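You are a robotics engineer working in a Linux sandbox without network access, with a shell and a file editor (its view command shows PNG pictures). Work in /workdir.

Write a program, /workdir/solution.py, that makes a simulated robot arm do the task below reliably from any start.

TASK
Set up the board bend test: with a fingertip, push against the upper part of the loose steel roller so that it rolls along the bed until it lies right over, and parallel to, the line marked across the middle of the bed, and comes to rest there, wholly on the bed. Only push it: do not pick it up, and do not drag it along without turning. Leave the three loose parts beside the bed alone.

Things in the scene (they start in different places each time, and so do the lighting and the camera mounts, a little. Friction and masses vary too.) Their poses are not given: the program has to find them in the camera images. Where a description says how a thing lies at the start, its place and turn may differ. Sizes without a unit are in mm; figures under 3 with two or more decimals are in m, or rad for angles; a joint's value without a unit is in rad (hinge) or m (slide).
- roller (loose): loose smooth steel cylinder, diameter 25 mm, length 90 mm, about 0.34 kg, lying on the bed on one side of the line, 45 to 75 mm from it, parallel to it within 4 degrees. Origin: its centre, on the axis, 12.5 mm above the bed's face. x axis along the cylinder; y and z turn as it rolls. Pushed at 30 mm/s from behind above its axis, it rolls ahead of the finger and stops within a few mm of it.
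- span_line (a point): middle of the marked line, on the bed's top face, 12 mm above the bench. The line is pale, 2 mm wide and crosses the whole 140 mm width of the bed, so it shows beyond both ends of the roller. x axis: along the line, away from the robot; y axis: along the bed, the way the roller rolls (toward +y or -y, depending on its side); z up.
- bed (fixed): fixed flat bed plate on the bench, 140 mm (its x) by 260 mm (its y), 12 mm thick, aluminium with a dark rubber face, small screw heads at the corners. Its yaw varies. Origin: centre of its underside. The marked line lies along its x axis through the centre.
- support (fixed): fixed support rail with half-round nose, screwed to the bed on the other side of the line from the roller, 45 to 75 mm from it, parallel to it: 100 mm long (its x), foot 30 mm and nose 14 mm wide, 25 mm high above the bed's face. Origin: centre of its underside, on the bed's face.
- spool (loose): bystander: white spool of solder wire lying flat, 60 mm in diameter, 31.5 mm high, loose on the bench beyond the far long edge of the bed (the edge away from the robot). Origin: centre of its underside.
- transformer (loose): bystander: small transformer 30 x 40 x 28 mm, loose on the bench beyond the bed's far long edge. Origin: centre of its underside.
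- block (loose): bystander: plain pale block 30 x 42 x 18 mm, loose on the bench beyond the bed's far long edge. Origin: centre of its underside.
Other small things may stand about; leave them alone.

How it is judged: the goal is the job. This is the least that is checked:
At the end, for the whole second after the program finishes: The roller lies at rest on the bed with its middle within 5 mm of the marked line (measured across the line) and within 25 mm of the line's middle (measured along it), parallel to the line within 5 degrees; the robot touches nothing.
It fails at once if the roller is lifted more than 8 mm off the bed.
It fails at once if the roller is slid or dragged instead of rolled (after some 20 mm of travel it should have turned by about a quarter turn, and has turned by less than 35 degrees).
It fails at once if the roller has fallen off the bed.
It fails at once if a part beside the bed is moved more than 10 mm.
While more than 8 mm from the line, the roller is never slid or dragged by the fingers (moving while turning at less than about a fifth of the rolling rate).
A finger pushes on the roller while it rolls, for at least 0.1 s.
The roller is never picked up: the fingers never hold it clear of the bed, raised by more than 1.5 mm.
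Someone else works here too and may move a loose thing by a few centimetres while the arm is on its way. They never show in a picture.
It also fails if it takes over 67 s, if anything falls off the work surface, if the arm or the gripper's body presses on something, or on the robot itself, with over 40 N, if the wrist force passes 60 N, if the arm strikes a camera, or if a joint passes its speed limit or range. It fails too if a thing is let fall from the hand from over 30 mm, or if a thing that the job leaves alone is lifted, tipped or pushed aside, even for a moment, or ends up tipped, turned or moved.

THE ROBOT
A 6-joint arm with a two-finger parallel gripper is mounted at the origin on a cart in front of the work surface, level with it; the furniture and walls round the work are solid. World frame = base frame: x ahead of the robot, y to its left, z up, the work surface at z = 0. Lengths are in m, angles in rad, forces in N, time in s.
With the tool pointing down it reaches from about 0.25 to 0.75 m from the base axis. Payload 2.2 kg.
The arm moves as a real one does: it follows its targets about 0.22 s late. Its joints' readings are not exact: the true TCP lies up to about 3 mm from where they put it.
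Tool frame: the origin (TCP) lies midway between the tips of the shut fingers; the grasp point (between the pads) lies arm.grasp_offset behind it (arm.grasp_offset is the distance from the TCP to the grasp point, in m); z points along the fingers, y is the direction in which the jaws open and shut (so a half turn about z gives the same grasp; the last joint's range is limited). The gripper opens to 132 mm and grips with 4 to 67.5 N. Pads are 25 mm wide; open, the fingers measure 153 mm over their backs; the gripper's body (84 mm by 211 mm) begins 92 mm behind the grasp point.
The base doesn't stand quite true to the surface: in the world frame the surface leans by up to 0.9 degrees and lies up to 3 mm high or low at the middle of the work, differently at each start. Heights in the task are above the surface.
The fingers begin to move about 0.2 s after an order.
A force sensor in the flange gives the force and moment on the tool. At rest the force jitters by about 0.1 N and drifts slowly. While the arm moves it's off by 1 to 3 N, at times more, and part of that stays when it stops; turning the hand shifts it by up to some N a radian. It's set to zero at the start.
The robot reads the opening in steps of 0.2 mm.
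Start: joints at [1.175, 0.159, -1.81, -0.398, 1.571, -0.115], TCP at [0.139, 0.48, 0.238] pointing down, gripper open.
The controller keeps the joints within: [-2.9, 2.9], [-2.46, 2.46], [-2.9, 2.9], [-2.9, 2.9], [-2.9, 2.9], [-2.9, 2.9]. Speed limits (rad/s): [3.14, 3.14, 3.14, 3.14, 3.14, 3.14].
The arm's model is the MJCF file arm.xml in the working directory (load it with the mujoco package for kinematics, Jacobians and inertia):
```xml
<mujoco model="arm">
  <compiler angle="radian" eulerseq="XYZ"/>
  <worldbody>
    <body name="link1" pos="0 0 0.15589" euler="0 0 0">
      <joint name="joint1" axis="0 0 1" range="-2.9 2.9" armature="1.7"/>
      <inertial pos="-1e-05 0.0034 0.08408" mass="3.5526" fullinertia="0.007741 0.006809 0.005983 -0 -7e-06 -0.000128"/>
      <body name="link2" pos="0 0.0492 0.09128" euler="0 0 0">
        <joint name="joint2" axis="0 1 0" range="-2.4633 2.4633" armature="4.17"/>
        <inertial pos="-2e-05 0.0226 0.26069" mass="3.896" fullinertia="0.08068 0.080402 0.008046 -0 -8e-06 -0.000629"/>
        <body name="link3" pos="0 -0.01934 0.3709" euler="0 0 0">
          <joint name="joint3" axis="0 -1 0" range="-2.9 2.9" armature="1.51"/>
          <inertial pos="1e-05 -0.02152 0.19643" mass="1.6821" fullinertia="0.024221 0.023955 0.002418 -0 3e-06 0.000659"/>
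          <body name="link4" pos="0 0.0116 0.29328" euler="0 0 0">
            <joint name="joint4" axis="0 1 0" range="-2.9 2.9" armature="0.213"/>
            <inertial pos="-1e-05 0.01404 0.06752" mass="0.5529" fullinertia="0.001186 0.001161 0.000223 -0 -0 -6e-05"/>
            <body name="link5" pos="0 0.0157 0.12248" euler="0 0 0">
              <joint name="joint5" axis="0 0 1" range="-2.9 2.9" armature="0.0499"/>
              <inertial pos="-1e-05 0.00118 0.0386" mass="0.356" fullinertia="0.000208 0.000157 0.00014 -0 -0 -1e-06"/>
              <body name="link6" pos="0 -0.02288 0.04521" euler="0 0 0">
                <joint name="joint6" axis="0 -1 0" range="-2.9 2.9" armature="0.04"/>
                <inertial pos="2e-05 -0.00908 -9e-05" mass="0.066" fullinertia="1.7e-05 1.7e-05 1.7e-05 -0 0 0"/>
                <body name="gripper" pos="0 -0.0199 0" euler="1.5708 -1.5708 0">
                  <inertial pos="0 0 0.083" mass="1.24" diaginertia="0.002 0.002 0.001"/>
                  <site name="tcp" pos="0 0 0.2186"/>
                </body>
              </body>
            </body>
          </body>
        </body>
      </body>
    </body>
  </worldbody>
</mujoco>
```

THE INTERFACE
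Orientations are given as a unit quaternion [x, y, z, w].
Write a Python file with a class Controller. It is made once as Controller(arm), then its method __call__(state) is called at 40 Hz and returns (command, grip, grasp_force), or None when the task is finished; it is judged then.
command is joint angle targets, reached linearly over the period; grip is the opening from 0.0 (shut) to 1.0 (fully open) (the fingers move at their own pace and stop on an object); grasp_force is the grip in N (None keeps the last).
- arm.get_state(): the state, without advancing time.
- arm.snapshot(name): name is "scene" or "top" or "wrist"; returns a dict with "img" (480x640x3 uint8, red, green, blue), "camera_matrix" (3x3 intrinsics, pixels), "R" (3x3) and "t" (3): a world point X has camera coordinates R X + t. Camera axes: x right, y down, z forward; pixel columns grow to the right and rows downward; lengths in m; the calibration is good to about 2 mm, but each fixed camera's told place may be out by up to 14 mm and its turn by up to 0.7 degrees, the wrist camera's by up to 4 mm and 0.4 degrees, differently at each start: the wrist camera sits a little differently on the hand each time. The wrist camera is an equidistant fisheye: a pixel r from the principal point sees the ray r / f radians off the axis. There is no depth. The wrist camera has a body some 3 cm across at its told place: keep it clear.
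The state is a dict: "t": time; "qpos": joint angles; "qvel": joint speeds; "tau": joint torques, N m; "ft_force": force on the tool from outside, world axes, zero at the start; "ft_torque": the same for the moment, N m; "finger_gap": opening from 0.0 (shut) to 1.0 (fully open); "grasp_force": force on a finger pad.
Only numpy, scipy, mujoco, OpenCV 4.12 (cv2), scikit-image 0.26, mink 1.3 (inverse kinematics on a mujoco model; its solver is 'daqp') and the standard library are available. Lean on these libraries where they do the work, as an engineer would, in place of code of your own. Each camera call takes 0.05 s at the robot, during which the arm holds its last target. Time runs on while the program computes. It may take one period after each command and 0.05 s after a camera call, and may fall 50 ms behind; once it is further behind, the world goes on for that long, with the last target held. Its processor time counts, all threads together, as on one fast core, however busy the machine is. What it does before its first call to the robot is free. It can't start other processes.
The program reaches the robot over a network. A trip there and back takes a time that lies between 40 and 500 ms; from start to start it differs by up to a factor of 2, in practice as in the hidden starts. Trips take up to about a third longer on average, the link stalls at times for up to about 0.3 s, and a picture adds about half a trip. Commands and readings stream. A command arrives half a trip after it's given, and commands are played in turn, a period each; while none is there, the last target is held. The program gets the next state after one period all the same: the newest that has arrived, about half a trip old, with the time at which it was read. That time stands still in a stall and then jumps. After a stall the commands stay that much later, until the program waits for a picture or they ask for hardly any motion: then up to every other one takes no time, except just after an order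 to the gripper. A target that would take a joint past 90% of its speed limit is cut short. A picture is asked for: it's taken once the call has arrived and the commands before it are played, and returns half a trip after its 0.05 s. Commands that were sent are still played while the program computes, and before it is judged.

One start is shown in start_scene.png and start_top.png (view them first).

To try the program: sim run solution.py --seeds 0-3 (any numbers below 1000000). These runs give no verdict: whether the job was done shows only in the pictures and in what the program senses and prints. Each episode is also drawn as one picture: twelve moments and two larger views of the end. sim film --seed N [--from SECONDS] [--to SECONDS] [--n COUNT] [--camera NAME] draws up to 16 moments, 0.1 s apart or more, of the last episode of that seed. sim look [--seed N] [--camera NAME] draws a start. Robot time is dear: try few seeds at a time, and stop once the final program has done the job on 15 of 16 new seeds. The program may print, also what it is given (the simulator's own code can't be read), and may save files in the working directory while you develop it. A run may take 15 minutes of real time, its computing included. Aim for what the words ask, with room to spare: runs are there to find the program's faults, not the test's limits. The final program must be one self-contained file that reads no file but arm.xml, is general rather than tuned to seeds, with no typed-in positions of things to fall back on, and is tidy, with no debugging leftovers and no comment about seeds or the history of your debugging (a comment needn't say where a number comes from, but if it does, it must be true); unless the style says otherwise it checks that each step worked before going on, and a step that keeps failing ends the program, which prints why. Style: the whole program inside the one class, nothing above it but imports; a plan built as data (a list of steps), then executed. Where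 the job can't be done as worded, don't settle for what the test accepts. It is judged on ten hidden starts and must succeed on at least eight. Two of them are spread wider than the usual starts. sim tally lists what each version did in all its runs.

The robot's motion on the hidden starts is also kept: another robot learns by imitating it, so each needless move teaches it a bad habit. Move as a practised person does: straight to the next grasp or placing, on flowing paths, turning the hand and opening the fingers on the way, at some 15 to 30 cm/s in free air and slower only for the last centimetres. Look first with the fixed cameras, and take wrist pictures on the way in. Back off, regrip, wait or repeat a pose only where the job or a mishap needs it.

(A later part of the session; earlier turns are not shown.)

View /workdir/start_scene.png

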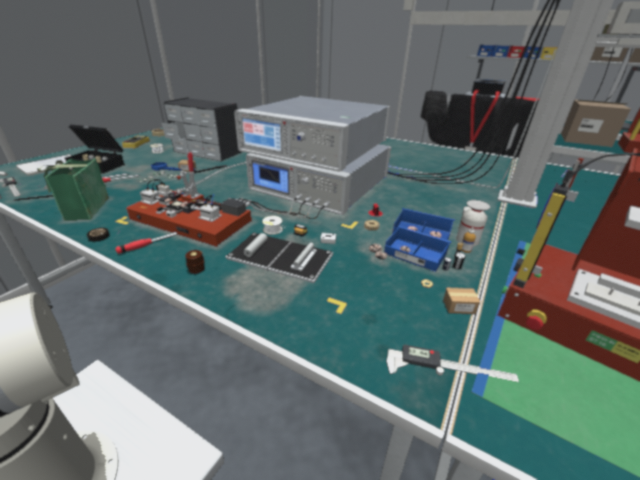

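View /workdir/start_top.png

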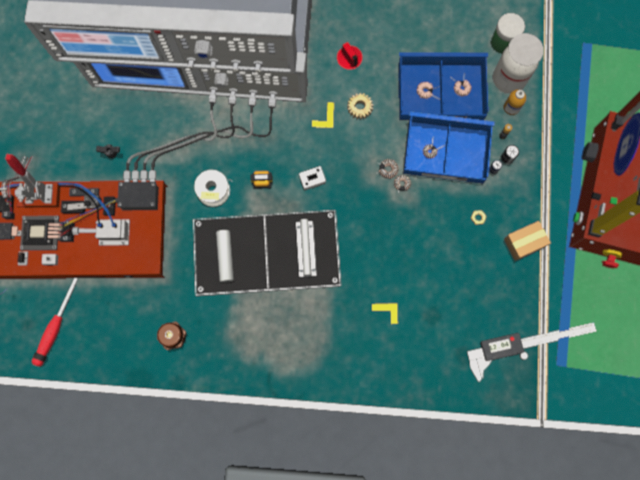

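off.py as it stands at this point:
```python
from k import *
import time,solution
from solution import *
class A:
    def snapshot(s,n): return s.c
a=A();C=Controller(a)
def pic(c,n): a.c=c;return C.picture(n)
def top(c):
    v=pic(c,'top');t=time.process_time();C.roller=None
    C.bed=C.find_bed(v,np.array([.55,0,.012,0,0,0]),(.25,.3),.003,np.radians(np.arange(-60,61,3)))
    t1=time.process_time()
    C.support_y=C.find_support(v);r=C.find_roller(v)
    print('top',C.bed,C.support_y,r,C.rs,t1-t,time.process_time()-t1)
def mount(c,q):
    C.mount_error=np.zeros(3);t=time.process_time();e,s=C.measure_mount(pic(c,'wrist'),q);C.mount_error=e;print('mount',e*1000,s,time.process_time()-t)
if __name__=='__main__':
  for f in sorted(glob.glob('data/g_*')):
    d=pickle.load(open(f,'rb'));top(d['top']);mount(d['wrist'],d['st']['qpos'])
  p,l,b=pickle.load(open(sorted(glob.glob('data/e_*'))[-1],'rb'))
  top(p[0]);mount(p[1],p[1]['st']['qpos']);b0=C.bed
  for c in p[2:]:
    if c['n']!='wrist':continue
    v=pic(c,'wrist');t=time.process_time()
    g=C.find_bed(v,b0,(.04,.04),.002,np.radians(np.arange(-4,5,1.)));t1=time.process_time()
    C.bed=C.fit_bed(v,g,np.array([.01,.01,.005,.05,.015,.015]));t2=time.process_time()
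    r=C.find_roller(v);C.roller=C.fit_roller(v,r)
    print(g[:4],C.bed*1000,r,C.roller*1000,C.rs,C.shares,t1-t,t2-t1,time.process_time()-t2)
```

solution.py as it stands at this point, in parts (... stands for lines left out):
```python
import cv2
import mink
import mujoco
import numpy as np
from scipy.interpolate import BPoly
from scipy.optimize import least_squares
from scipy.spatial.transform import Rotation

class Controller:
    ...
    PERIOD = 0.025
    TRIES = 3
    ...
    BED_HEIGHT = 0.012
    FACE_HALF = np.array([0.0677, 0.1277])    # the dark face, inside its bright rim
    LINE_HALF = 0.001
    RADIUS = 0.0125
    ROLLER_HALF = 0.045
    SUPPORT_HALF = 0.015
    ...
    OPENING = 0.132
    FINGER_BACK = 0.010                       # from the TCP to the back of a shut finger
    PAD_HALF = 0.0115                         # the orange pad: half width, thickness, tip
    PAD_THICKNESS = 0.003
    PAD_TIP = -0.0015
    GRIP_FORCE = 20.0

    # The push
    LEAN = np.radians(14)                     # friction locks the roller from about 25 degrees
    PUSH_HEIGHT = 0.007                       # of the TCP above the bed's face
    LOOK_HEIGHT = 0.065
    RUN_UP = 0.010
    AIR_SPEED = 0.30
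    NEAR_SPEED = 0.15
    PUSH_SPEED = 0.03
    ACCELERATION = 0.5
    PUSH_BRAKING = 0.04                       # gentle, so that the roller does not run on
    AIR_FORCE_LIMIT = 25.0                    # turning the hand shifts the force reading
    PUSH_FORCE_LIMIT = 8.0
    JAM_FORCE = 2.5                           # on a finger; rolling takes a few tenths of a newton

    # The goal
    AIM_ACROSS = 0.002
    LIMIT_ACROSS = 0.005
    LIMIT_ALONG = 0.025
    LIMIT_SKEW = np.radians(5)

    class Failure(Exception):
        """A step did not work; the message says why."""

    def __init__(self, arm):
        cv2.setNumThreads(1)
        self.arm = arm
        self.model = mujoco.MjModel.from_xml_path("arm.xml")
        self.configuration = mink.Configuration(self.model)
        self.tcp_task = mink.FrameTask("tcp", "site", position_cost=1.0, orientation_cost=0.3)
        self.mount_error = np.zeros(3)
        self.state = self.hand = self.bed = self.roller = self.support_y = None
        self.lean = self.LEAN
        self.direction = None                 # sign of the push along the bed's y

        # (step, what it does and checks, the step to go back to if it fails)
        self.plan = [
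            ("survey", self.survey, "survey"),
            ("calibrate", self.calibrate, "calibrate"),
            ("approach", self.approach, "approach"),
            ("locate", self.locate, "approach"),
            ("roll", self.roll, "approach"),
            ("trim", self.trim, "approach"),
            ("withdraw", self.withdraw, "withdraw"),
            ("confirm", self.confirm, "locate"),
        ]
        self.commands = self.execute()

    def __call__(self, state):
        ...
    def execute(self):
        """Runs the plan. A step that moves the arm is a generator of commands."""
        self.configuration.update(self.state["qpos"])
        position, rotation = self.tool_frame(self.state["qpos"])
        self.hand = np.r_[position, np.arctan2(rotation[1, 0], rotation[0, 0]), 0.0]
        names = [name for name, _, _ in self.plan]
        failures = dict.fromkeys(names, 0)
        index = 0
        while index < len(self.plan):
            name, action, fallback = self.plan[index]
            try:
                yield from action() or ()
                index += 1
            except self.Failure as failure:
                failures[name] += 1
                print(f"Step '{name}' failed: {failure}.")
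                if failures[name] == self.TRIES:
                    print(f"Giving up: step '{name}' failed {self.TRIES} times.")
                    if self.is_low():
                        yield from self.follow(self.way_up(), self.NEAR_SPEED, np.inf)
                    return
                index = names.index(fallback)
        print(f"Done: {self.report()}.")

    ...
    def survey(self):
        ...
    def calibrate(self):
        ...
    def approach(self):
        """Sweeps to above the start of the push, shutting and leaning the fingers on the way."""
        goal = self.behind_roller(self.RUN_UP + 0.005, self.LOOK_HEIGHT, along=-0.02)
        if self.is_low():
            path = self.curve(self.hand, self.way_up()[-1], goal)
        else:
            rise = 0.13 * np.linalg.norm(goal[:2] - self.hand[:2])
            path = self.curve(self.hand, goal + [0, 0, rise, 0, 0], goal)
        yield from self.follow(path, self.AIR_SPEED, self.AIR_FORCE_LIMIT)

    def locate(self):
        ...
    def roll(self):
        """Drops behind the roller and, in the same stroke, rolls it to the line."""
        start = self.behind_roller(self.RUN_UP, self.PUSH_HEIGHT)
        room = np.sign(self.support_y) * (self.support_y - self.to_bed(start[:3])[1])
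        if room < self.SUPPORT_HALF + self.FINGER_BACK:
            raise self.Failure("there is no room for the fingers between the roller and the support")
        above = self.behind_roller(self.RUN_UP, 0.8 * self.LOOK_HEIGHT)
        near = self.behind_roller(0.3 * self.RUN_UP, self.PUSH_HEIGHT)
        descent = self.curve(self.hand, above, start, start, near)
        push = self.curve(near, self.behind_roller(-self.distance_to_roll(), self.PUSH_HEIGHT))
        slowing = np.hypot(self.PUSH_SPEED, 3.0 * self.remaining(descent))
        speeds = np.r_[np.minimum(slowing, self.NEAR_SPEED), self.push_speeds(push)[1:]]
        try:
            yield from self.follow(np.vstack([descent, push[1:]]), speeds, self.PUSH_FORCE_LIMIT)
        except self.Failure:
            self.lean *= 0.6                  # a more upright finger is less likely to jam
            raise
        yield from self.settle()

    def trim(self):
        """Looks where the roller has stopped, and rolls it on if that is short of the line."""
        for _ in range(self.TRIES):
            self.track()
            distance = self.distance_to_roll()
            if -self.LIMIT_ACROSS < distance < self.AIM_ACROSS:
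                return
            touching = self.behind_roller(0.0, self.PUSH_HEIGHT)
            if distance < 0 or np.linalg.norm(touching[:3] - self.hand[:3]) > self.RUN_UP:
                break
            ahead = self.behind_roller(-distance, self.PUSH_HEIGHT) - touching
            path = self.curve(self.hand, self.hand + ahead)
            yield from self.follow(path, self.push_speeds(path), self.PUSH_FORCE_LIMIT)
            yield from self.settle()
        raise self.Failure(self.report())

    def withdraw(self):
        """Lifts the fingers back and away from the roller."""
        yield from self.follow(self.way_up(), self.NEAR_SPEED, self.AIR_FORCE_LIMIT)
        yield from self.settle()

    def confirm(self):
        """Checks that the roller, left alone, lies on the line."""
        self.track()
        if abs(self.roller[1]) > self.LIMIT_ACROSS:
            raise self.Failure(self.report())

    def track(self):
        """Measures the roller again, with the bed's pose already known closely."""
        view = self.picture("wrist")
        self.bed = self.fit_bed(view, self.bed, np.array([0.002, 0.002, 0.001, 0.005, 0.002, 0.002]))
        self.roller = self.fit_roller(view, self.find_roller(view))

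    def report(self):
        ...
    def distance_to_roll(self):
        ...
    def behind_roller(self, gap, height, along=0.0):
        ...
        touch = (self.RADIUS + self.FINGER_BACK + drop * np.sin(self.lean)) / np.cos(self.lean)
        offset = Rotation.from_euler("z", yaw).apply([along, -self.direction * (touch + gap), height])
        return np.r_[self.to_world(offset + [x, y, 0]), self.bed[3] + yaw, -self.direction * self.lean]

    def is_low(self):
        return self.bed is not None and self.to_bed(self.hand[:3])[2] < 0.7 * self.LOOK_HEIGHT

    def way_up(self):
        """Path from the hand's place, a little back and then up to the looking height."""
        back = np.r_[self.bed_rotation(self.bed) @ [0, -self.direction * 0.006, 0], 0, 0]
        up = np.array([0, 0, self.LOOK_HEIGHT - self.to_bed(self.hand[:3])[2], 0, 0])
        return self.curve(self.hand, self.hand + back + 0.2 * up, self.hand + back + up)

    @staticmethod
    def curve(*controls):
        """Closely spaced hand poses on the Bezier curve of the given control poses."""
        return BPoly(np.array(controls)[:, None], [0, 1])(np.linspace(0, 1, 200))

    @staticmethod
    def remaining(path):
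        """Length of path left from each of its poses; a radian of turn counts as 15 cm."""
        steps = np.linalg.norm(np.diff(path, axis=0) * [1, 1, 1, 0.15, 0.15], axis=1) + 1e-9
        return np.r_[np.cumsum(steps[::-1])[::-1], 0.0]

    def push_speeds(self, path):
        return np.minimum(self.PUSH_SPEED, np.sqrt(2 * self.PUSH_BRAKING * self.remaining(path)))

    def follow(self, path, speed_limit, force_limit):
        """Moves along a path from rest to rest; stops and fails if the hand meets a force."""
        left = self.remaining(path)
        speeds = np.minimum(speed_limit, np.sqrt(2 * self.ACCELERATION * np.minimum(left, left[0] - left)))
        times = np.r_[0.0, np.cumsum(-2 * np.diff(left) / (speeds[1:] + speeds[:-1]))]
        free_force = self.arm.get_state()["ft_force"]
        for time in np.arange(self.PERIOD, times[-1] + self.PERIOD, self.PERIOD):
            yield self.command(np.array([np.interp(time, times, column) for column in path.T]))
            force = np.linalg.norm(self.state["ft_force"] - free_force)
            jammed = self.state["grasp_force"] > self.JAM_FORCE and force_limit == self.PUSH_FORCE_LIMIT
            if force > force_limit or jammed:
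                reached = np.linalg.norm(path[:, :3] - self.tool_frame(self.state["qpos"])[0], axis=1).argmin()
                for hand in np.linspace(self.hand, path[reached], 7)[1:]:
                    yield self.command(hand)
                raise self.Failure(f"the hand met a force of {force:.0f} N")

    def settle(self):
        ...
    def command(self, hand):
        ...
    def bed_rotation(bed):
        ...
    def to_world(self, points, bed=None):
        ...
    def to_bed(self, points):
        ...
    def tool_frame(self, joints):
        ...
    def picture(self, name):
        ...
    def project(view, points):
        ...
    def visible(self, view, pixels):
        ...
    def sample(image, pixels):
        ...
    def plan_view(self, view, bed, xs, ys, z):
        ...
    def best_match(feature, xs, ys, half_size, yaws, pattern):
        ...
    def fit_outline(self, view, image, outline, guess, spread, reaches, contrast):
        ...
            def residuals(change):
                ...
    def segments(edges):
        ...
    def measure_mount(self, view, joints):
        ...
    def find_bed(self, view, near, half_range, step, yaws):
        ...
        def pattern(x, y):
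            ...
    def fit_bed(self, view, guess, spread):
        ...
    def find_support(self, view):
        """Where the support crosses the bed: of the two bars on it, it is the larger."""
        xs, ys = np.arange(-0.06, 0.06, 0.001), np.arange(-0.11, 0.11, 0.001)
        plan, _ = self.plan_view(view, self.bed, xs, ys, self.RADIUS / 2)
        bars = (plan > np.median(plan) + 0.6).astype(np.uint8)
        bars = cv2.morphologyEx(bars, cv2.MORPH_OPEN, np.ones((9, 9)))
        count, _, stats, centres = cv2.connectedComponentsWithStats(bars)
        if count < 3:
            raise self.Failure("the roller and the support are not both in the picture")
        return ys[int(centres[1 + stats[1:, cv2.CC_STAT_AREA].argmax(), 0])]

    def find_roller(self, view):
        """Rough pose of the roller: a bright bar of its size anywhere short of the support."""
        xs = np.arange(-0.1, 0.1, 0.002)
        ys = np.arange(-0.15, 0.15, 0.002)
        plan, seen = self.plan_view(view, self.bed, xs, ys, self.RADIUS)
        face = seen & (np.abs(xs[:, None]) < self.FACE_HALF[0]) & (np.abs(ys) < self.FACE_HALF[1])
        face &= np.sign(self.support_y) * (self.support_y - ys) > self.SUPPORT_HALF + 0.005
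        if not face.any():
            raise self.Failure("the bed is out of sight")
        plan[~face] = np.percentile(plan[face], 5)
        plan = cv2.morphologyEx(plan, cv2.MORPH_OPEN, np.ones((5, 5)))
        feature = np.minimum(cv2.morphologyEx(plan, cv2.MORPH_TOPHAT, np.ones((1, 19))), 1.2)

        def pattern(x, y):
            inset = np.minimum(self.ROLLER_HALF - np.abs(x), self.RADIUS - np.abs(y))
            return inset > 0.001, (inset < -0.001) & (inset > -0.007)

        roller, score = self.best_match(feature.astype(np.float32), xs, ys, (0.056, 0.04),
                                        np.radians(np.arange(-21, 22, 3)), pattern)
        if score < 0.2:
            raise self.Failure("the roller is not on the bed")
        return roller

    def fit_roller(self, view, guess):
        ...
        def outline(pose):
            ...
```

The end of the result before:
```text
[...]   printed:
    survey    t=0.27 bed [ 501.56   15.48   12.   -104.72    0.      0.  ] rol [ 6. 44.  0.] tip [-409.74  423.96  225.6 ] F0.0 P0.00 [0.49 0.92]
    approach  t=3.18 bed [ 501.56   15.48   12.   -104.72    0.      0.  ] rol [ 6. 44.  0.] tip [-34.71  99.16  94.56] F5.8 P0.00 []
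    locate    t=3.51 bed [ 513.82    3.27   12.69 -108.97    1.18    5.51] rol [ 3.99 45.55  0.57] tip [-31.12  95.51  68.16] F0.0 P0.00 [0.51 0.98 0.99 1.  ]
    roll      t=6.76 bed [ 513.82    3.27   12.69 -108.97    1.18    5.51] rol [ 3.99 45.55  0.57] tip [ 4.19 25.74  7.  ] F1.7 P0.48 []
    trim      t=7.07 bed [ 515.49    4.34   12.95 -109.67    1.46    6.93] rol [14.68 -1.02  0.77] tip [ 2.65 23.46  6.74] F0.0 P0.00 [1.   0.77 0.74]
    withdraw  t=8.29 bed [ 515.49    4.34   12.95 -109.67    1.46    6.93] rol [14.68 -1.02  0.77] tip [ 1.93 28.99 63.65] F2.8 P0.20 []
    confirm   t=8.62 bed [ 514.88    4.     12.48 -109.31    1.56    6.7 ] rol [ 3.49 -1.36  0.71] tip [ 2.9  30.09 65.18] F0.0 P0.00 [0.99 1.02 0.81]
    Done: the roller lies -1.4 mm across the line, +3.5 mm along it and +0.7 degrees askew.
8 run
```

```bash
cd /workdir; cat > lg2.py <<'E'
from off import *
np.set_printoptions(precision=1,suppress=True,linewidth=200)
rows=[]
for f in sorted(glob.glob('data/r_*'))[-8:]:
    pics,log,C.bed,rol,me,sy=pickle.load(open(f,'rb'))
    r=[l for l in log if l[0]=='roll'];P=[l[1]['grasp_force'] for l in r];print(f,C.bed*1000,max(P))
    if max(P)>1.1:
      k=int(np.argmax(P));f0=r[0][1]['ft_force']
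      for n,st,h in r[max(k-14,0):k+16:2]+r[k+16::8]:
        print(n,'%.2f'%st['t'],C.to_bed(h[:3])*1000,C.to_bed(fk(st['qpos'])[0])*1000,(st['ft_force']-f0)@C.bed_rotation(C.bed),'%.2f'%(st['grasp_force']))
    rows.append(np.hstack([v['img'][100:380,80:560] for n,v,s in pics[2:]]))
cv2.imwrite('t.png',np.vstack(rows[::2]+rows[5:6])[...,::-1])
E
python lg2.py
```

View /workdir/t.png

```text
data/r_17992158685266.pkl [ 517.4  -31.8   14.7 -257.8    8.8    3.6] 0.7106440141797066
data/r_17992158696847.pkl [ 581.6  -13.4   12.3 -239.2  -10.3   -3.7] 0.7784624397754669
data/r_17992158700814.pkl [ 563.1  -65.9   12.2 -180.3    2.4   -3. ] 0.8467456698417664
data/r_17992158720739.pkl [ 489.  -106.     8.5 -342.9   -1.1  -12.2] 0.8547494374215603
data/r_17992158822212.pkl [609.5  67.6  10.6 238.4  -1.7  -5.7] 1.1828165128827095
roll 4.31 [-0.4 87.1  7.1] [-0.4 95.2 12.7] [1.4 0.1 0.4] 0.00
roll 4.36 [-0.4 85.7  7.1] [-0.3 94.4 11. ] [1.9 0.6 0.5] 0.00
roll 4.41 [-0.5 84.2  7.1] [-0.3 93.4  9.7] [ 1.1  1.  -0.4] 0.00
roll 4.46 [-0.6 82.7  7.1] [-0.3 92.3  8.8] [1.5 0.6 0.5] 0.00
roll 4.51 [-0.7 81.2  7.1] [-0.3 91.   8.2] [1.5 0.6 1.2] 0.00
roll 4.56 [-0.7 79.7  7.1] [-0.3 89.6  7.9] [1.3 0.9 0.8] 0.00
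roll 4.61 [-0.8 78.2  7.1] [-0.2 88.2  7.8] [0.9 0.2 0.6] 0.00
roll 4.66 [-0.9 76.7  7.1] [-0.1 86.8  7.7] [0.6 3.1 2. ] 1.18
roll 4.71 [-1.  75.2  7.1] [ 0.1 85.3  7.8] [ 1.1  0.4 -0.2] 0.02
roll 4.76 [-1.  73.7  7.1] [ 0.3 83.8  7.9] [1.6 1.1 0.8] 0.21
roll 4.81 [-1.1 72.2  7.1] [ 0.4 82.2  8. ] [1.3 1.5 0.3] 0.17
roll 4.86 [-1.2 70.7  7.1] [ 0.6 80.7  8.1] [1.1 1.4 0.8] 0.13
roll 4.91 [-1.3 69.2  7.1] [ 0.7 79.1  8.2] [1.1 1.4 0.8] 0.23
roll 4.96 [-1.3 67.7  7.1] [ 0.4 77.5  8. ] [0.7 0.8 0.4] 0.11
roll 5.01 [-1.4 66.2  7.1] [ 0.  76.   7.8] [0.7 0.6 0.9] 0.16
roll 5.06 [-1.5 64.7  7.1] [-0.3 74.6  7.6] [1.6 0.1 0.4] 0.19
roll 5.26 [-1.8 58.7  7.1] [-1.  68.6  7.1] [1.  0.7 0.6] 0.22
roll 5.46 [-2.1 52.7  7.1] [-1.6 62.7  6.9] [1.2 0.7 0.6] 0.23
roll 5.66 [-2.4 46.7  7.1] [-2.  56.7  6.8] [1.1 1.2 0.1] 0.23
roll 5.86 [-2.7 40.7  7.1] [-2.3 50.7  6.8] [1.3 0.9 0.5] 0.23
roll 6.06 [-3.  34.7  7.1] [-2.6 44.7  6.9] [1.5 0.6 1.4] 0.23
roll 6.26 [-3.3 29.7  7.1] [-2.8 38.7  7.1] [1.3 1.7 0.4] 0.23
roll 6.46 [-3.4 26.3  7.1] [-3.  33.   7.3] [1.4 1.5 1. ] 0.18
roll 6.66 [-3.5 24.5  7.1] [-3.2 28.7  7.4] [1.6 0.8 1.6] 0.19
roll 6.86 [-3.5 24.2  7.1] [-3.3 25.8  7.6] [0.9 0.7 0.3] 0.18
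data/r_17992158857273.pkl [ 514.9    4.    12.5 -109.3    1.6    6.7] 0.48493528738617897
data/r_17992158871968.pkl [ 577.   -15.    14.6 -121.2   -1.   -10.8] 0.6519762799143791
data/r_17992158883635.pkl [ 581.   -66.6    8.9 -330.7    1.4   11.9] 1.8338154454249889
roll 5.12 [-1.5 87.5  5. ] [ 0.4 98.4  6.7] [-0.1  1.2  1.2] 0.68
roll 5.17 [-1.4 86.   5. ] [-0.3 96.8  5.8] [0.6 0.7 0. ] 0.18
roll 5.21 [-1.4 84.5  5. ] [-0.8 95.4  5.2] [-0.2  0.7 -0.3] 0.16
roll 5.27 [-1.3 83.   5. ] [-1.3 93.5  4.4] [ 0.2  0.8 -0.4] 0.23
roll 5.32 [-1.3 81.5  5. ] [-1.6 91.9  3.8] [-0.3  0.9 -0.2] 0.18
roll 5.37 [-1.2 80.   5. ] [-1.9 90.3  3.3] [0.  0.4 0.5] 0.21
roll 5.42 [-1.2 78.5  5. ] [-2.1 88.7  2.8] [-0.2  0.9  0.6] 0.34
roll 5.47 [-1.1 77.   5. ] [-2.1 87.8  2.7] [-0.7  4.1  3.4] 1.83
roll 5.52 [-1.1 75.5  5. ] [-2.  86.5  2.7] [-0.7  2.   1.1] 1.29
roll 5.57 [-1. 74.  5.] [-2.  84.9  2.9] [-0.6  1.1 -1.4] 0.06
roll 5.62 [-0.9 72.5  5. ] [-1.9 83.   3. ] [-0.2  0.9 -1.3] 0.38
roll 5.67 [-0.9 71.   5.1] [-1.8 81.3  3.3] [-0.7  0.7 -1.4] 0.09
roll 5.72 [-0.8 69.5  5.1] [-1.5 79.8  3.8] [-0.5  0.3  0.3] 0.21
roll 5.77 [-0.8 68.   5.1] [-1.2 78.2  4.2] [-0.5  0.3 -0.4] 0.18
roll 5.82 [-0.7 66.5  5.1] [-1.  76.8  4.6] [-0.7  0.6 -0. ] 0.27
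roll 5.87 [-0.7 65.   5.1] [-0.8 75.2  4.8] [-0.4  0.4 -0.6] 0.16
roll 6.07 [-0.4 59.   5.1] [-0.3 69.3  5.3] [-0.8  1.1 -0.4] 0.16
roll 6.27 [-0.2 53.   5.2] [ 0.1 63.3  5.5] [0.2 1.2 0.7] 0.21
roll 6.47 [ 0.  47.   5.2] [-0.2 57.2  5.2] [ 0.5  0.7 -0.9] 0.29
roll 6.67 [ 0.2 41.1  5.2] [-0.  51.2  5.2] [-0.4  0.8 -0.3] 0.22
roll 6.87 [ 0.5 35.1  5.3] [ 0.1 45.1  5.2] [-0.6  1.  -0. ] 0.21
roll 7.07 [ 0.7 29.8  5.3] [ 0.4 39.1  5.2] [-0.5  0.9  0.5] 0.21
roll 7.27 [ 0.8 26.2  5.3] [ 0.6 33.3  5.2] [-0.2 -0.1  0.1] 0.18
roll 7.47 [ 0.9 24.2  5.3] [ 0.7 28.8  5.3] [-0.1  0.9  0.3] 0.18
roll 7.67 [ 0.9 23.8  5.3] [ 0.8 25.7  5.3] [-0.6  0.5  0. ] 0.16
```

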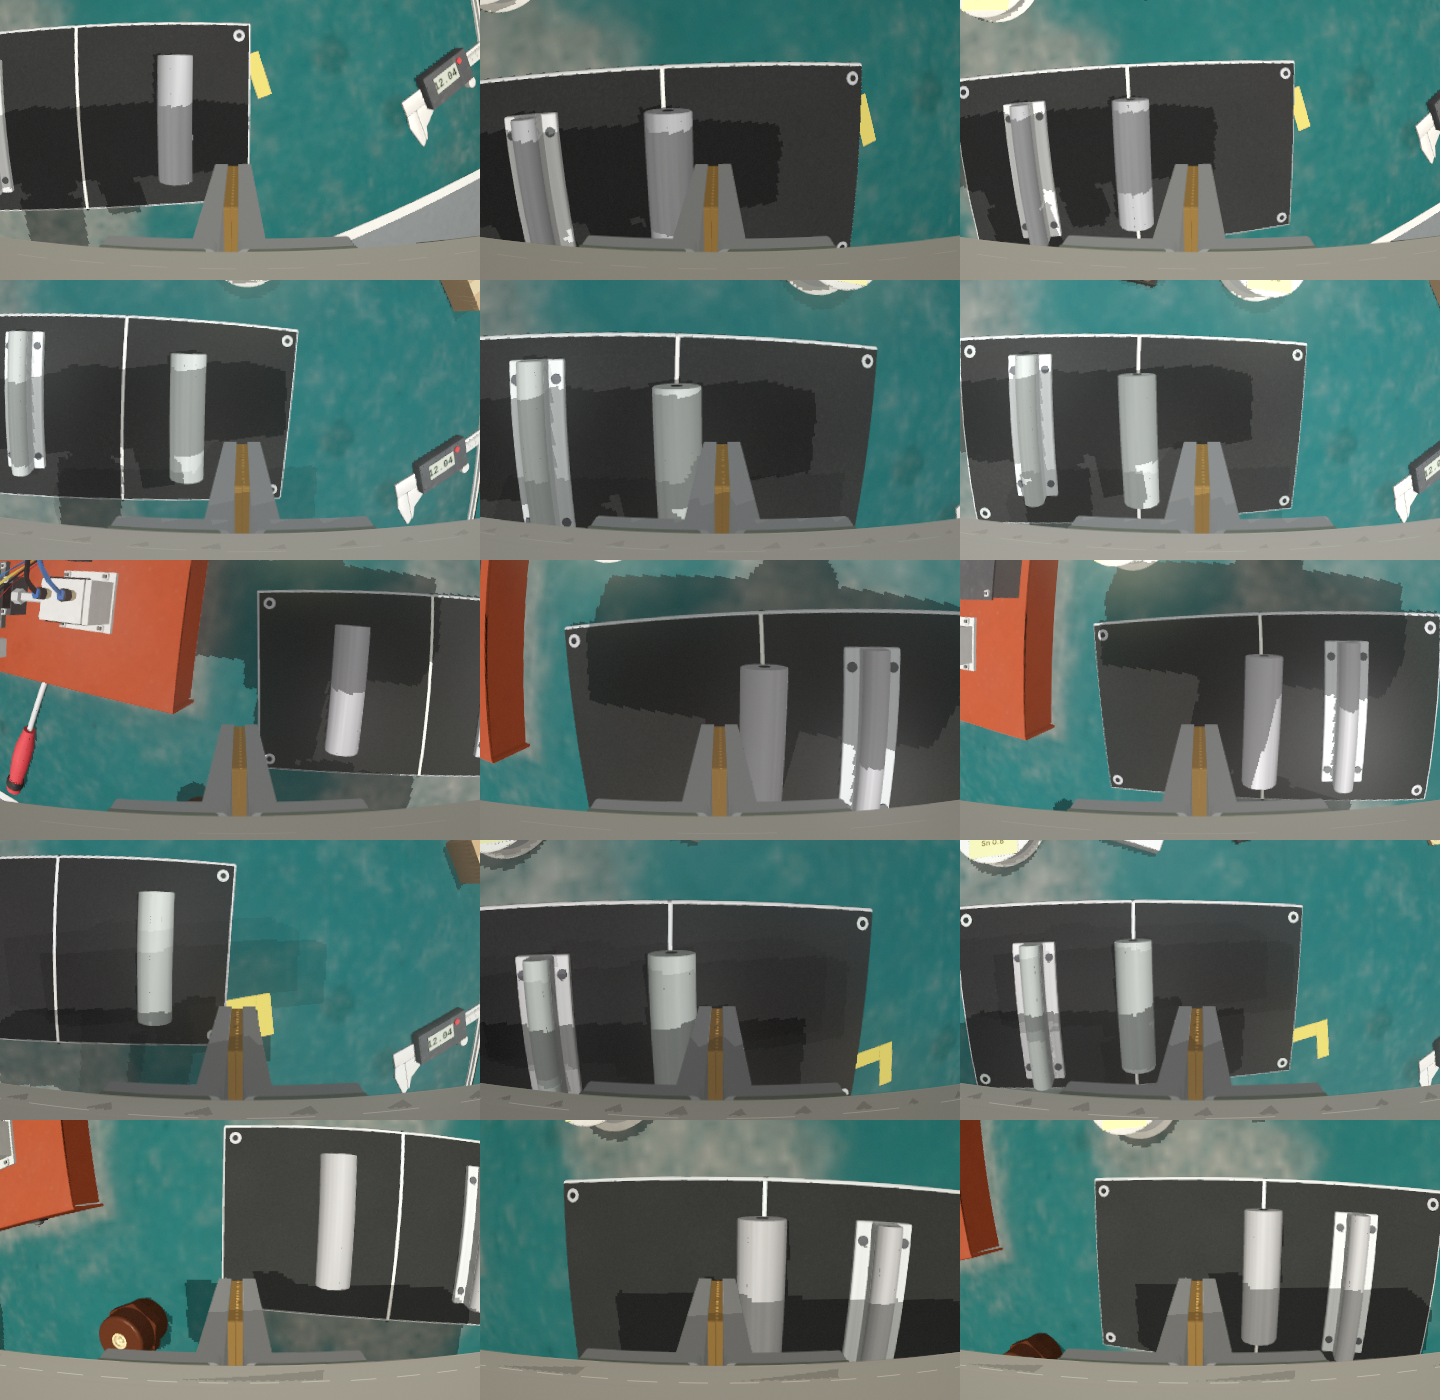

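```bash
cd /workdir; python - <<'E'
s=open('solution.py').read()
def rep(a,b):
    global s
    assert a in s,a
    s=s.replace(a,b)
rep("PUSH_HEIGHT = 0.007 ","PUSH_HEIGHT = 0.009 ")
rep('''np.ones((1, 19))), 1.2)
''','''np.ones((1, 19))), 1.2)
        feature[~seen] = 0.5                  # part of the roller may be hidden by the hand
''')
rep('''            if distance < 0 or np.linalg.norm(touching[:3] - self.hand[:3]) > self.RUN_UP:
''','''            along, across, _ = np.abs(self.to_bed(touching[:3]) - self.to_bed(self.hand[:3]))
            if distance < 0 or across > self.RUN_UP or along > self.LIMIT_ALONG:
''')
rep("-self.direction * 0.006, 0]","-self.direction * 0.8 * self.RUN_UP, 0]")
rep("self.hand + back + 0.2 * up, self.hand + back + up)","self.hand + back, self.hand + back, self.hand + back + up)")
open('solution.py','w').write(s)
E
cat > re.py.txt <<'E'
from off import *
np.set_printoptions(precision=1,suppress=True,linewidth=200)
rows=[]
for f in sorted(glob.glob('data/r_*'))[-13:]:
    pics,log,bed,rol,C.mount_error,C.support_y=pickle.load(open(f,'rb'));o=[]
    for n,v,s in pics[2:]:
        v['value']=v['img'][...,1].astype('f4');C.bed=bed
        C.bed=C.fit_bed(v,bed,np.array([.01,.01,.005,.05,.015,.015]));r=C.find_roller(v);o+=[n,r[0]*1000,C.fit_roller(v,r)*[1000,1000,57.3]]
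    print(*o)
    v=pics[0][1];v['value']=v['img'][...,1].astype('f4');xs=np.arange(.2,-.08,-.002);ys=np.arange(.2,-.2,-.002)
    rows.append(np.vstack([np.exp(C.plan_view(w,bed,xs,ys,0.)[0])-5 for w in (v,pics[-1][1])]))
rows+=[rows[0]*0]
cv2.imwrite('t.png',np.vstack([np.hstack(rows[:7]),np.hstack(rows[7:])]))
E
cp re.py.txt recheck.py; python recheck.py
(cat solution.py hook.py; cat <<'E'
    def locate(s):
        super().locate();print('moving',s.bed*1000)
        yield from s.settle()
        for i in range(12): yield s.command(s.hand)
        super().locate()
E
) > dev.py; sim run dev.py --seeds 15,11,13 | grep -v -e calibr -e drawn -e survey
```

View /workdir/t.png

```text
locate -1.9999999999999185 [ -0.2 -47.7  -3.3] confirm 2.0000000000000853 [ 2.7 -0.6 -3.3]
locate -7.999999999999924 [-7.1 74.8 -1.9] confirm -7.999999999999924 [-11.5  -4.6  -1.8]
locate 2.0000000000000853 [ 2.9 48.6  2.4] confirm 4.000000000000087 [2.9 0.4 2.4]
locate -1.9999999999999185 [ -0.  -48.9  -1.5] confirm 2.0000000000000853 [-1.4  1.2 -1.5]
locate -7.999999999999924 [-6.3 59.6 -1.7] confirm -7.999999999999924 [-10.3  -5.6  -1.8]
locate 8.326672684688674e-14 [  0.1 -70.7  -1.2] trim 4.000000000000087 [ 1.1 -0.3 -1.2] confirm -1.9999999999999185 [ 0.2  0.4 -1. ]
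locate 8.326672684688674e-14 [ -0.  -68.1   0.3] trim 4.000000000000087 [ 6.2 -0.3  0.5] confirm -1.9999999999999185 [-2.5  0.   0.3]
locate -1.9999999999999185 [ -0.3 -46.6   2.3] trim 2.0000000000000853 [-2.  -0.2  2.2] confirm -1.9999999999999185 [-1.9  0.   2.2]
locate 6.000000000000089 [ 7.1 63.8  0.1] trim 10.000000000000092 [ 6.8 -1.9  0.1] confirm 8.00000000000009 [ 7.2 -2.2 -0. ]
locate -1.9999999999999185 [-0.6 62.2 -2.8] trim 8.326672684688674e-14 [-4.2 -0.1 -3.2] confirm -5.999999999999922 [-4.  -0.7 -3.1]
locate 2.0000000000000853 [ 4.  45.6  0.6] trim 8.00000000000009 [ 4.2 -1.1  0.8] confirm 2.0000000000000853 [ 3.5 -1.4  0.7]
locate 8.326672684688674e-14 [  0.2 -74.3   1.4] trim 2.0000000000000853 [-2.  -0.6  1.5] confirm -1.9999999999999185 [-4.  -0.4  1.5]
locate -1.9999999999999185 [-0.4 74.3  2.2] trim 4.000000000000087 [-0.5 -0.9  2. ] confirm 2.0000000000000853 [ 1.1 -1.4  2.3]
seed 15: ran (11.42 s, 0.08 s of it while the program computed)
  peaks (forces smoothed over 0.04 s; joint_speed as a share of its limit): {'wrist_N': 1.37, 'joint_speed': 0.22}
  printed:
    approach  t=3.40 bed [ 582.56  -59.52   12.   -314.16    0.      0.  ] rol [ 2. 76.  3.] tip [-34.79 119.01  88.44] F6.4 P0.00 []
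    moving [ 580.13  -67.17    7.24 -331.93   -1.46    4.68]
    locate    t=4.38 bed [ 580.07  -66.75    8.86 -330.69    7.61   11.48] rol [-0.66 74.31  2.25] tip [-22.43 122.06  66.63] F1.8 P0.00 [0.35 1.   0.89 0.97 0.31 1.   0.9  1.  ]
    roll      t=8.51 bed [ 580.07  -66.75    8.86 -330.69    7.61   11.48] rol [-0.66 74.31  2.25] tip [ 1.27 25.16  9.01] F2.4 P1.29 []
    trim      t=8.72 bed [ 581.74  -66.83    9.03 -331.57    7.76   12.21] rol [2.1  0.1  2.06] tip [-0.33 23.85  8.83] F0.0 P0.00 [1.   0.7  0.96]
    withdraw  t=9.85 bed [ 581.74  -66.83    9.03 -331.57    7.76   12.21] rol [2.1  0.1  2.06] tip [-1.09 31.99 63.61] F2.0 P0.24 []
    confirm   t=10.07 bed [ 580.99  -66.64    8.83 -331.61    8.27   12.05] rol [ 0.8  -0.52  2.28] tip [-0.27 32.33 64.71] F0.0 P0.00 [0.99 0.92 0.89]
    Done: the roller lies -0.5 mm across the line, +0.8 mm along it and +2.3 degrees askew.
seed 11: ran (11.29 s, 0.07 s of it while the program computed)
  peaks (forces smoothed over 0.04 s; joint_speed as a share of its limit): {'wrist_N': 0.96, 'joint_speed': 0.24}
  printed:
    approach  t=3.39 bed [ 474.56 -104.52   12.   -314.16    0.      0.  ] rol [ 8. 64. -3.] tip [-24.82 112.4   88.26] F3.8 P0.00 []
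    moving [ 488.08 -107.      7.88 -344.82   -1.79  -12.14]
    locate    t=4.42 bed [ 488.1  -106.37    9.   -343.51   -2.9   -13.47] rol [ 7.3  63.65  0.08] tip [-26.18  99.99  69.46] F1.9 P0.00 [0.45 0.97 1.09 1.   0.46 0.98 1.09 1.  ]
    roll      t=8.28 bed [ 488.1  -106.37    9.   -343.51   -2.9   -13.47] rol [ 7.3  63.65  0.08] tip [ 7.36 25.02  9.01] F2.2 P0.93 []
    trim      t=8.51 bed [ 489.7  -105.65    8.85 -343.52   -2.66  -12.97] rol [10.04 -0.92  0.2 ] tip [ 6.09 23.02  9.14] F0.0 P0.00 [1.   0.76 0.82]
    withdraw  t=9.69 bed [ 489.7  -105.65    8.85 -343.52   -2.66  -12.97] rol [10.04 -0.92  0.2 ] tip [ 5.52 29.6  63.59] F1.7 P0.21 []
    confirm   t=9.93 bed [ 488.99 -105.96    8.57 -342.89   -2.72  -12.98] rol [ 7.25 -1.39 -0.07] tip [ 6.49 30.52 64.82] F0.0 P0.00 [1.   0.99 0.97]
    Done: the roller lies -1.4 mm across the line, +7.3 mm along it and -0.1 degrees askew.
seed 13: ran (11.31 s)
  peaks (forces smoothed over 0.04 s; joint_speed as a share of its limit): {'wrist_N': 1.19, 'joint_speed': 0.22}
  printed:
    approach  t=3.82 bed [ 576.56  -56.52   12.   -157.08    0.      0.  ] rol [  0. -46.   3.] tip [-33.98 -70.7   95.58] F7.0 P0.00 []
    moving [ 563.52  -66.26   12.08 -180.04    5.2    -1.3 ]
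    locate    t=4.96 bed [ 563.59  -66.04   12.07 -180.04    4.01   -2.94] rol [ -0.52 -46.6    2.16] tip [ -5.17 -74.93  64.72] F2.6 P0.00 [0.43 1.   0.98 1.   0.4  1.   0.98 0.93]
    roll      t=8.16 bed [ 563.59  -66.04   12.07 -180.04    4.01   -2.94] rol [ -0.52 -46.6    2.16] tip [ -1.41 -25.16   8.9 ] F2.1 P0.71 []
    trim      t=8.47 bed [ 562.97  -65.7    12.72 -179.81    4.14   -3.47] rol [-2.05  0.07  2.04] tip [ -0.71 -24.41   8.33] F0.0 P0.00 [1.   0.78 0.96]
    withdraw  t=9.62 bed [ 562.97  -65.7    12.72 -179.81    4.14   -3.47] rol [-2.05  0.07  2.04] tip [ -0.93 -31.97  63.54] F1.9 P0.21 []
    confirm   t=9.93 bed [ 563.1   -65.99   12.27 -180.04    4.11   -3.08] rol [-1.86  0.36  2.25] tip [ -1.24 -32.2   65.13] F0.0 P0.00 [0.95 0.88 0.96]
    Done: the roller lies +0.4 mm across the line, -1.9 mm along it and +2.2 degrees askew.
3 run
[ WARN:0@2.352] global loadsave.cpp:1063 imwrite_ Unsupported depth image for selected encoder is fallbacked to CV_8U.
```

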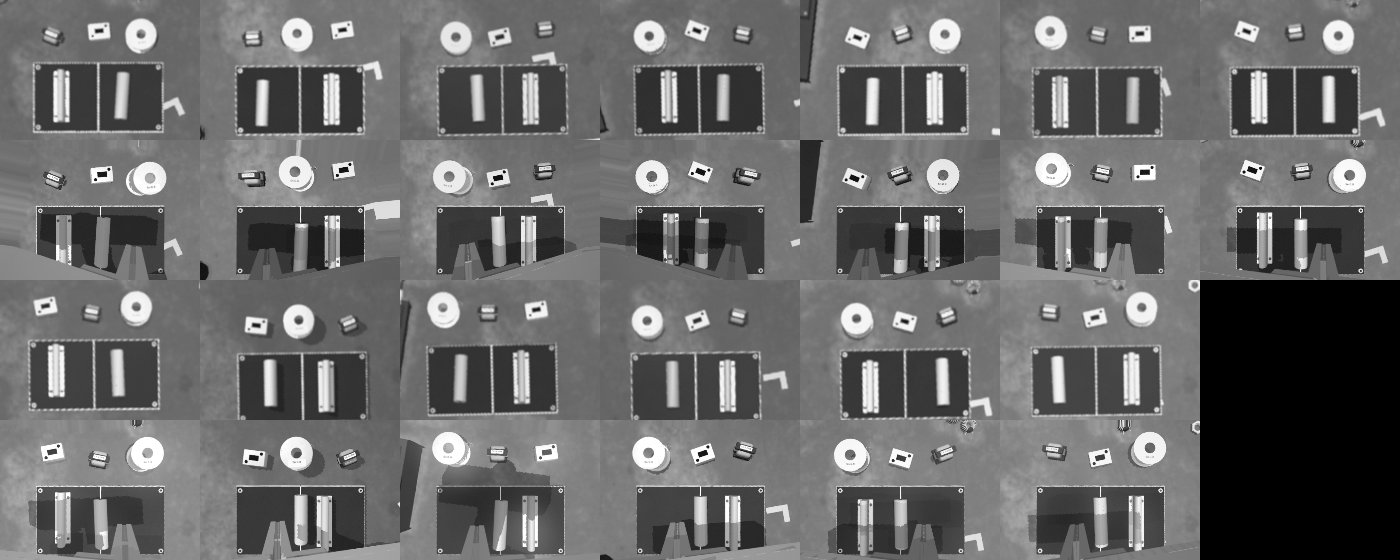

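```bash
cd /workdir; python - <<'E'
s=open('solution.py').read()
def rep(a,b):
    global s
    assert a in s,a
    s=s.replace(a,b)
rep('''    AIR_FORCE_LIMIT = 25.0                    # turning the hand shifts the force reading
    PUSH_FORCE_LIMIT = 8.0
    JAM_FORCE = 2.5                           # on a finger; rolling takes a few tenths of a newton
''','''
    # Force limits (at the wrist, lasting on a finger)
    AIR_LIMITS = (25.0, np.inf)               # turning the hand shifts the wrist's reading
    PUSH_LIMITS = (8.0, 1.5)                  # a rolling roller puts about 0.2 N on the finger
    NO_LIMITS = (np.inf, np.inf)
''')
s=s.replace("self.AIR_FORCE_LIMIT","self.AIR_LIMITS")
rep('''            jammed = self.state["grasp_force"] > self.JAM_FORCE and force_limit == self.PUSH_FORCE_LIMIT
''','')
s=s.replace("self.PUSH_FORCE_LIMIT","self.PUSH_LIMITS")
rep("self.NEAR_SPEED, np.inf)","self.NEAR_SPEED, self.NO_LIMITS)")
rep("def follow(self, path, speed_limit, force_limit):","def follow(self, path, speed_limit, force_limits):")
rep('''        free_force = self.arm.get_state()["ft_force"]
''','''        free_force = self.arm.get_state()["ft_force"]
        finger_forces = deque([0.0], maxlen=4)
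''')
rep('''            force = np.linalg.norm(self.state["ft_force"] - free_force)
            if force > force_limit or jammed:
''','''            finger_forces.append(self.state["grasp_force"])
            forces = np.array([np.linalg.norm(self.state["ft_force"] - free_force), min(finger_forces)])
            if np.any(forces > force_limits):
''')
rep('''f"the hand met a force of {force:.0f} N"''','''f"the hand met {forces[0]:.1f} N at the wrist and {forces[1]:.1f} N on a finger"''')
rep("import cv2\n","from collections import deque\n\nimport cv2\n")
rep("LIMIT_ACROSS = 0.005","LIMIT_ACROSS = 0.004")
rep('''            path = self.curve(self.hand, self.way_up()[-1], goal)
''','''            back, top = self.way_out()
            path = self.curve(self.hand, back, top, top, goal)
''')
rep('''        yield from self.follow(path, self.AIR_SPEED, self.AIR_LIMITS)
''','''        easing = 0.015 + 4.0 * self.remaining(path)       # a picture taken at speed is misplaced
        yield from self.follow(path, np.minimum(easing, self.AIR_SPEED), self.AIR_LIMITS)
''')
a=s.index("    def way_up(self):");b=s.index("    @staticmethod\n    def curve")
s=s[:a]+'''    def way_out(self):
        """Hand poses a little back from the roller, and from there up at the looking height."""
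        back = self.hand + np.r_[self.bed_rotation(self.bed) @ [0, -self.direction * 0.8 * self.RUN_UP, 0], 0, 0]
        return back, back + [0, 0, self.LOOK_HEIGHT - self.to_bed(back[:3])[2], 0, 0]

'''+s[b:]
rep('''                        yield from self.follow(self.way_up(), self.NEAR_SPEED, self.NO_LIMITS)
''','''                        yield from self.lift(self.NO_LIMITS)
''')
rep('''        yield from self.follow(self.way_up(), self.NEAR_SPEED, self.AIR_LIMITS)
''','''        yield from self.lift(self.AIR_LIMITS)
''')
rep('''    @staticmethod
    def curve''','''    def lift(self, force_limits):
        back, top = self.way_out()
        yield from self.follow(self.curve(self.hand, back, back, top), self.NEAR_SPEED, force_limits)

    @staticmethod
    def curve''')
rep('''            ("confirm", self.confirm, "locate"),
''','''            ("confirm", self.confirm, "locate"),
            ("check lie", self.check_lie, None),
''')
rep("the step to go back to if it fails)","the step to go back to if it fails, if one can help)")
rep('''                if failures[name] == self.TRIES:
                    print(f"Giving up: step '{name}' failed {self.TRIES} times.")
''','''                if fallback is None or failures[name] == self.TRIES:
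                    print(f"Giving up at step '{name}' after {failures[name]} failure(s).")
''')
rep('''    def track(self):''','''    def check_lie(self):
        """Checks what rolling leaves as it was: the roller's heading and its place along the line."""
        if abs(self.roller[0]) > self.LIMIT_ALONG or abs(self.roller[2]) > self.LIMIT_SKEW:
            raise self.Failure(f"{self.report()}, which only dragging it could put right")

    def track(self):''')
rep('''        bars = (plan > np.median(plan) + 0.6).astype(np.uint8)
        bars = cv2.morphologyEx(bars, cv2.MORPH_OPEN, np.ones((9, 9)))
''','''        bars = (cv2.morphologyEx(plan, cv2.MORPH_TOPHAT, np.ones((1, 45))) > 0.6).astype(np.uint8)
        bars = cv2.morphologyEx(bars, cv2.MORPH_OPEN, np.ones((9, 9)))
''')
open('solution.py','w').write(s)
E
mkdir -p looks; for i in $(seq 100 147); do f=$(sim look --seed $i --camera top | sed 's/picture: //'); mv $f looks/$i.png; done
cat > sv.py <<'E'
from off import *
np.set_printoptions(precision=1,suppress=True,linewidth=200)
d=pickle.load(open(sorted(glob.glob('data/g_*'))[0],'rb'))['top'];T=[]
cc=cv2.connectedComponentsWithStats;ar=[]
def spy(b):
    r=cc(b);ar[:]=sorted(r[2][1:,4]);return r
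cv2.connectedComponentsWithStats=spy
for f in sorted(glob.glob('looks/*')):
    a.c=dict(d,img=np.ascontiguousarray(cv2.imread(f)[...,::-1]));C.survey();v=C.picture('top')
    b0=C.bed
    try:
        C.bed=C.fit_bed(v,C.bed,np.array([.01,.01,.02,.05,.01,.01]));r=C.fit_roller(v,C.find_roller(v))
    except C.Failure: r=C.roller*np.nan
    print(f,b0[:4]*[1000,1000,1000,57.3],'%.0f'%(C.support_y*1000),C.roller*[1000,1000,57.3],r*[1000,1000,57.3],np.array(ar))
    p=np.exp(C.plan_view(v,b0,np.arange(.09,-.09,-.0015),np.arange(-.15,.15,.0015),.006)[0]).clip(0,255).astype('u1');p=cv2.cvtColor(p,8)
    cv2.circle(p,(int((C.roller[1]+.15)/.0015),int((.09-C.roller[0])/.0015)),4,(0,0,255),-1);T.append(p)
cv2.imwrite('t.png',np.vstack([np.hstack(T[i:i+8]) for i in range(0,48,8)]))
E
python sv.py
```

View /workdir/t.png

```text
looks/100.png [522.6 -77.5  12.  -15. ] -57 [ 4. 52.  0.] [ 4.2 51.2 -1.5] [2087 3195]
looks/101.png [660.6  48.5  12.    6. ] 52 [  0. -46.   0.] [  2.3 -48.1   1.4] [2331 3425]
looks/102.png [522.6 -20.5  12.   -9. ] 53 [  2. -60.   0.] [  0.7 -61.1  -1. ] [2266 3359]
looks/103.png [ 459.6 -107.5   12.    12. ] -72 [ 4. 58.  3.] [ 3.8 58.4  1.5] [2282 3395]
looks/104.png [612.6   0.5  12.  -21. ] -54 [ 6. 72. -3.] [ 3.8 70.5  0.3] [2520 3648]
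looks/105.png [588.6  -8.5  12.    0. ] 54 [  2. -70.   3.] [  1.4 -69.3   1.4] [2288 3483]
looks/106.png [486.6  24.5  12.   -3. ] -74 [ 0. 46. -3.] [-2.5 46.9 -2.8] [2494 3506]
looks/107.png [483.6   3.5  12.    3. ] 71 [  4. -72.  -3.] [  0.4 -73.4  -2.2] [2404 3484]
looks/108.png [561.6 -47.5  12.  -12. ] 65 [  0. -74.  -3.] [  1.  -73.1   0.4] [2423 3611]
looks/109.png [438.6  48.5  12.   -9. ] -71 [ 0. 78.  3.] [ 1.3 75.8  0.1] [2504 3596]
looks/110.png [ 468.6 -107.5   12.    -3. ] -50 [-4. 58. -3.] [-6.1 58.5 -1.5] [2386 3389]
looks/111.png [423.6 -86.5  12.    0. ] -75 [-4. 52.  3.] [-4.  51.   1.6] [2475 3546]
looks/112.png [492.6  51.5  12.  -24. ] -60 [-2. 70.  3.] [-2.3 67.7  2.2] [2439 3485]
looks/113.png [522.6  48.5  12.    3. ] 65 [ -2. -46.  -3.] [  0.4 -45.7   0.9] [2262 3379]
looks/114.png [447.6  -2.5  12.    6. ] -56 [ 6. 50. -6.] [ 6.4 48.6 -3.7] [2377 3425]
looks/115.png [534.6 -80.5  12.    9. ] 59 [  2. -72.  -3.] [  1.  -72.4  -2.3] [2342 3307]
looks/116.png [489.6  33.5  12.   18. ] 61 [  0. -60.  -3.] [  0.5 -58.   -2.4] [2284 3470]
looks/117.png [453.6 -14.5  12.   -9. ] 60 [  0. -68.  -3.] [ -0.2 -66.6  -1.4] [2343 3226]
looks/118.png [468.6 108.5  12.  -12. ] 72 [  0. -74.   3.] [  0.3 -74.2   1.8] [2309 3429]
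looks/119.png [660.6 129.5  12.  -12. ] -77 [ 4. 76.  3.] [ 3.  75.7  2.5] [2377 3613]
looks/120.png [579.6  -2.5  12.    6. ] -60 [10. 64. -3.] [ 9.  64.5 -0.1] [2360 3431]
looks/121.png [ 441.6 -101.5   12.     9. ] 45 [  0. -52.   0.] [  0.3 -51.8   1.2] [2132 3304]
looks/122.png [ 567.6 -101.5   12.    -9. ] -60 [ 8. 76.  3.] [ 7.9 73.4  0.8] [2247 3418]
looks/123.png [537.6 -11.5  12.  -12. ] 75 [  2. -50.  -3.] [  0.5 -51.1  -1.5] [2445 3155]
looks/124.png [462.6  90.5  12.    3. ] -48 [ 0. 56. -3.] [-0.5 56.6 -2.6] [2345 3502]
looks/125.png [642.6  15.5  12.  -15. ] 50 [  2. -50.   3.] [  1.3 -51.5   1.7] [2254 3259]
looks/126.png [582.6  15.5  12.   18. ] -72 [ 0. 52. -3.] [ 1.5 48.8 -2.7] [2492 3558]
looks/127.png [522.6 -62.5  12.   15. ] -58 [-4. 48. -3.] [-3.4 46.8 -2.3] [2418 3460]
looks/128.png [525.6 -41.5  12.   -3. ] -58 [ 2. 60. -3.] [ 0.7 57.4 -1.2] [2350 3563]
looks/129.png [ 504.6 -143.5   12.    18. ] 54 [  0. -54.   3.] [  0.4 -52.6   3. ] [2413 3508]
looks/130.png [ 567.6 -110.5   12.    -3. ] -62 [ 6. 44.  3.] [ 4.8 44.9  2. ] [2397 3438]
looks/131.png [630.6  66.5  12.  -18. ] -47 [ 4. 72.  3.] [ 3.8 72.8  1.3] [2285 3428]
looks/132.png [603.6  45.5  12.   12. ] -60 [ 8. 52.  3.] [ 8.5 53.8  3.6] [2465 3570]
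looks/133.png [489.6 -71.5  12.    6. ] 63 [ -2. -70.  -3.] [  0.5 -68.9   1.4] [2406 3298]
looks/134.png [564.6  -8.5  12.    3. ] -51 [-4. 58. -3.] [-4.1 55.7 -1.1] [2422 3532]
looks/135.png [504.6 -71.5  12.   18. ] -67 [ 6. 64. -3.] [ 6.5 63.1 -2.1] [2076 3184]
looks/136.png [516.6 -20.5  12.   -9. ] 70 [  2. -60.  -3.] [  0.4 -60.4  -2.5] [2093 3318]
looks/137.png [558.6 -80.5  12.    6. ] -61 [-4. 62.  3.] [-6.  60.1  2. ] [2431 3554]
looks/138.png [465.6 -44.5  12.   18. ] 66 [  0. -58.  -3.] [  0.3 -58.2  -1.7] [2159 3399]
looks/139.png [459.6  96.5  12.  -24. ] 68 [  0. -74.  -3.] [  0.2 -72.6  -2.9] [2241 3456]
looks/140.png [591.6  63.5  12.  -12. ] -59 [-2. 80.  3.] [-4.5 75.4  1.7] [2380 3612]
looks/141.png [552.6 -20.5  12.  -12. ] 70 [  2. -58.   3.] [  1.4 -57.6  -0.5] [2493 3527]
looks/142.png [510.6 -41.5  12.   18. ] -49 [ 0. 60.  3.] [-1.7 58.8  2.1] [2347 3427]
looks/143.png [582.6  30.5  12.    6. ] 50 [  0. -48.   3.] [  0.7 -48.7   2. ] [2260 3322]
looks/144.png [621.6  21.5  12.  -12. ] 51 [  0. -72.  -3.] [  1.5 -73.2  -0.1] [2196 3400]
looks/145.png [534.6  57.5  12.   -9. ] 73 [  0. -56.  -3.] [  0.7 -55.1  -0.6] [2426 3527]
looks/146.png [516.6  30.5  12.   -6. ] 45 [  2. -72.  -3.] [  0.5 -71.4  -1.2] [2120 3218]
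looks/147.png [462.6 -20.5  12.    9. ] -68 [ 2. 48. -3.] [-1.  47.6 -2.8] [2439 3514]
```

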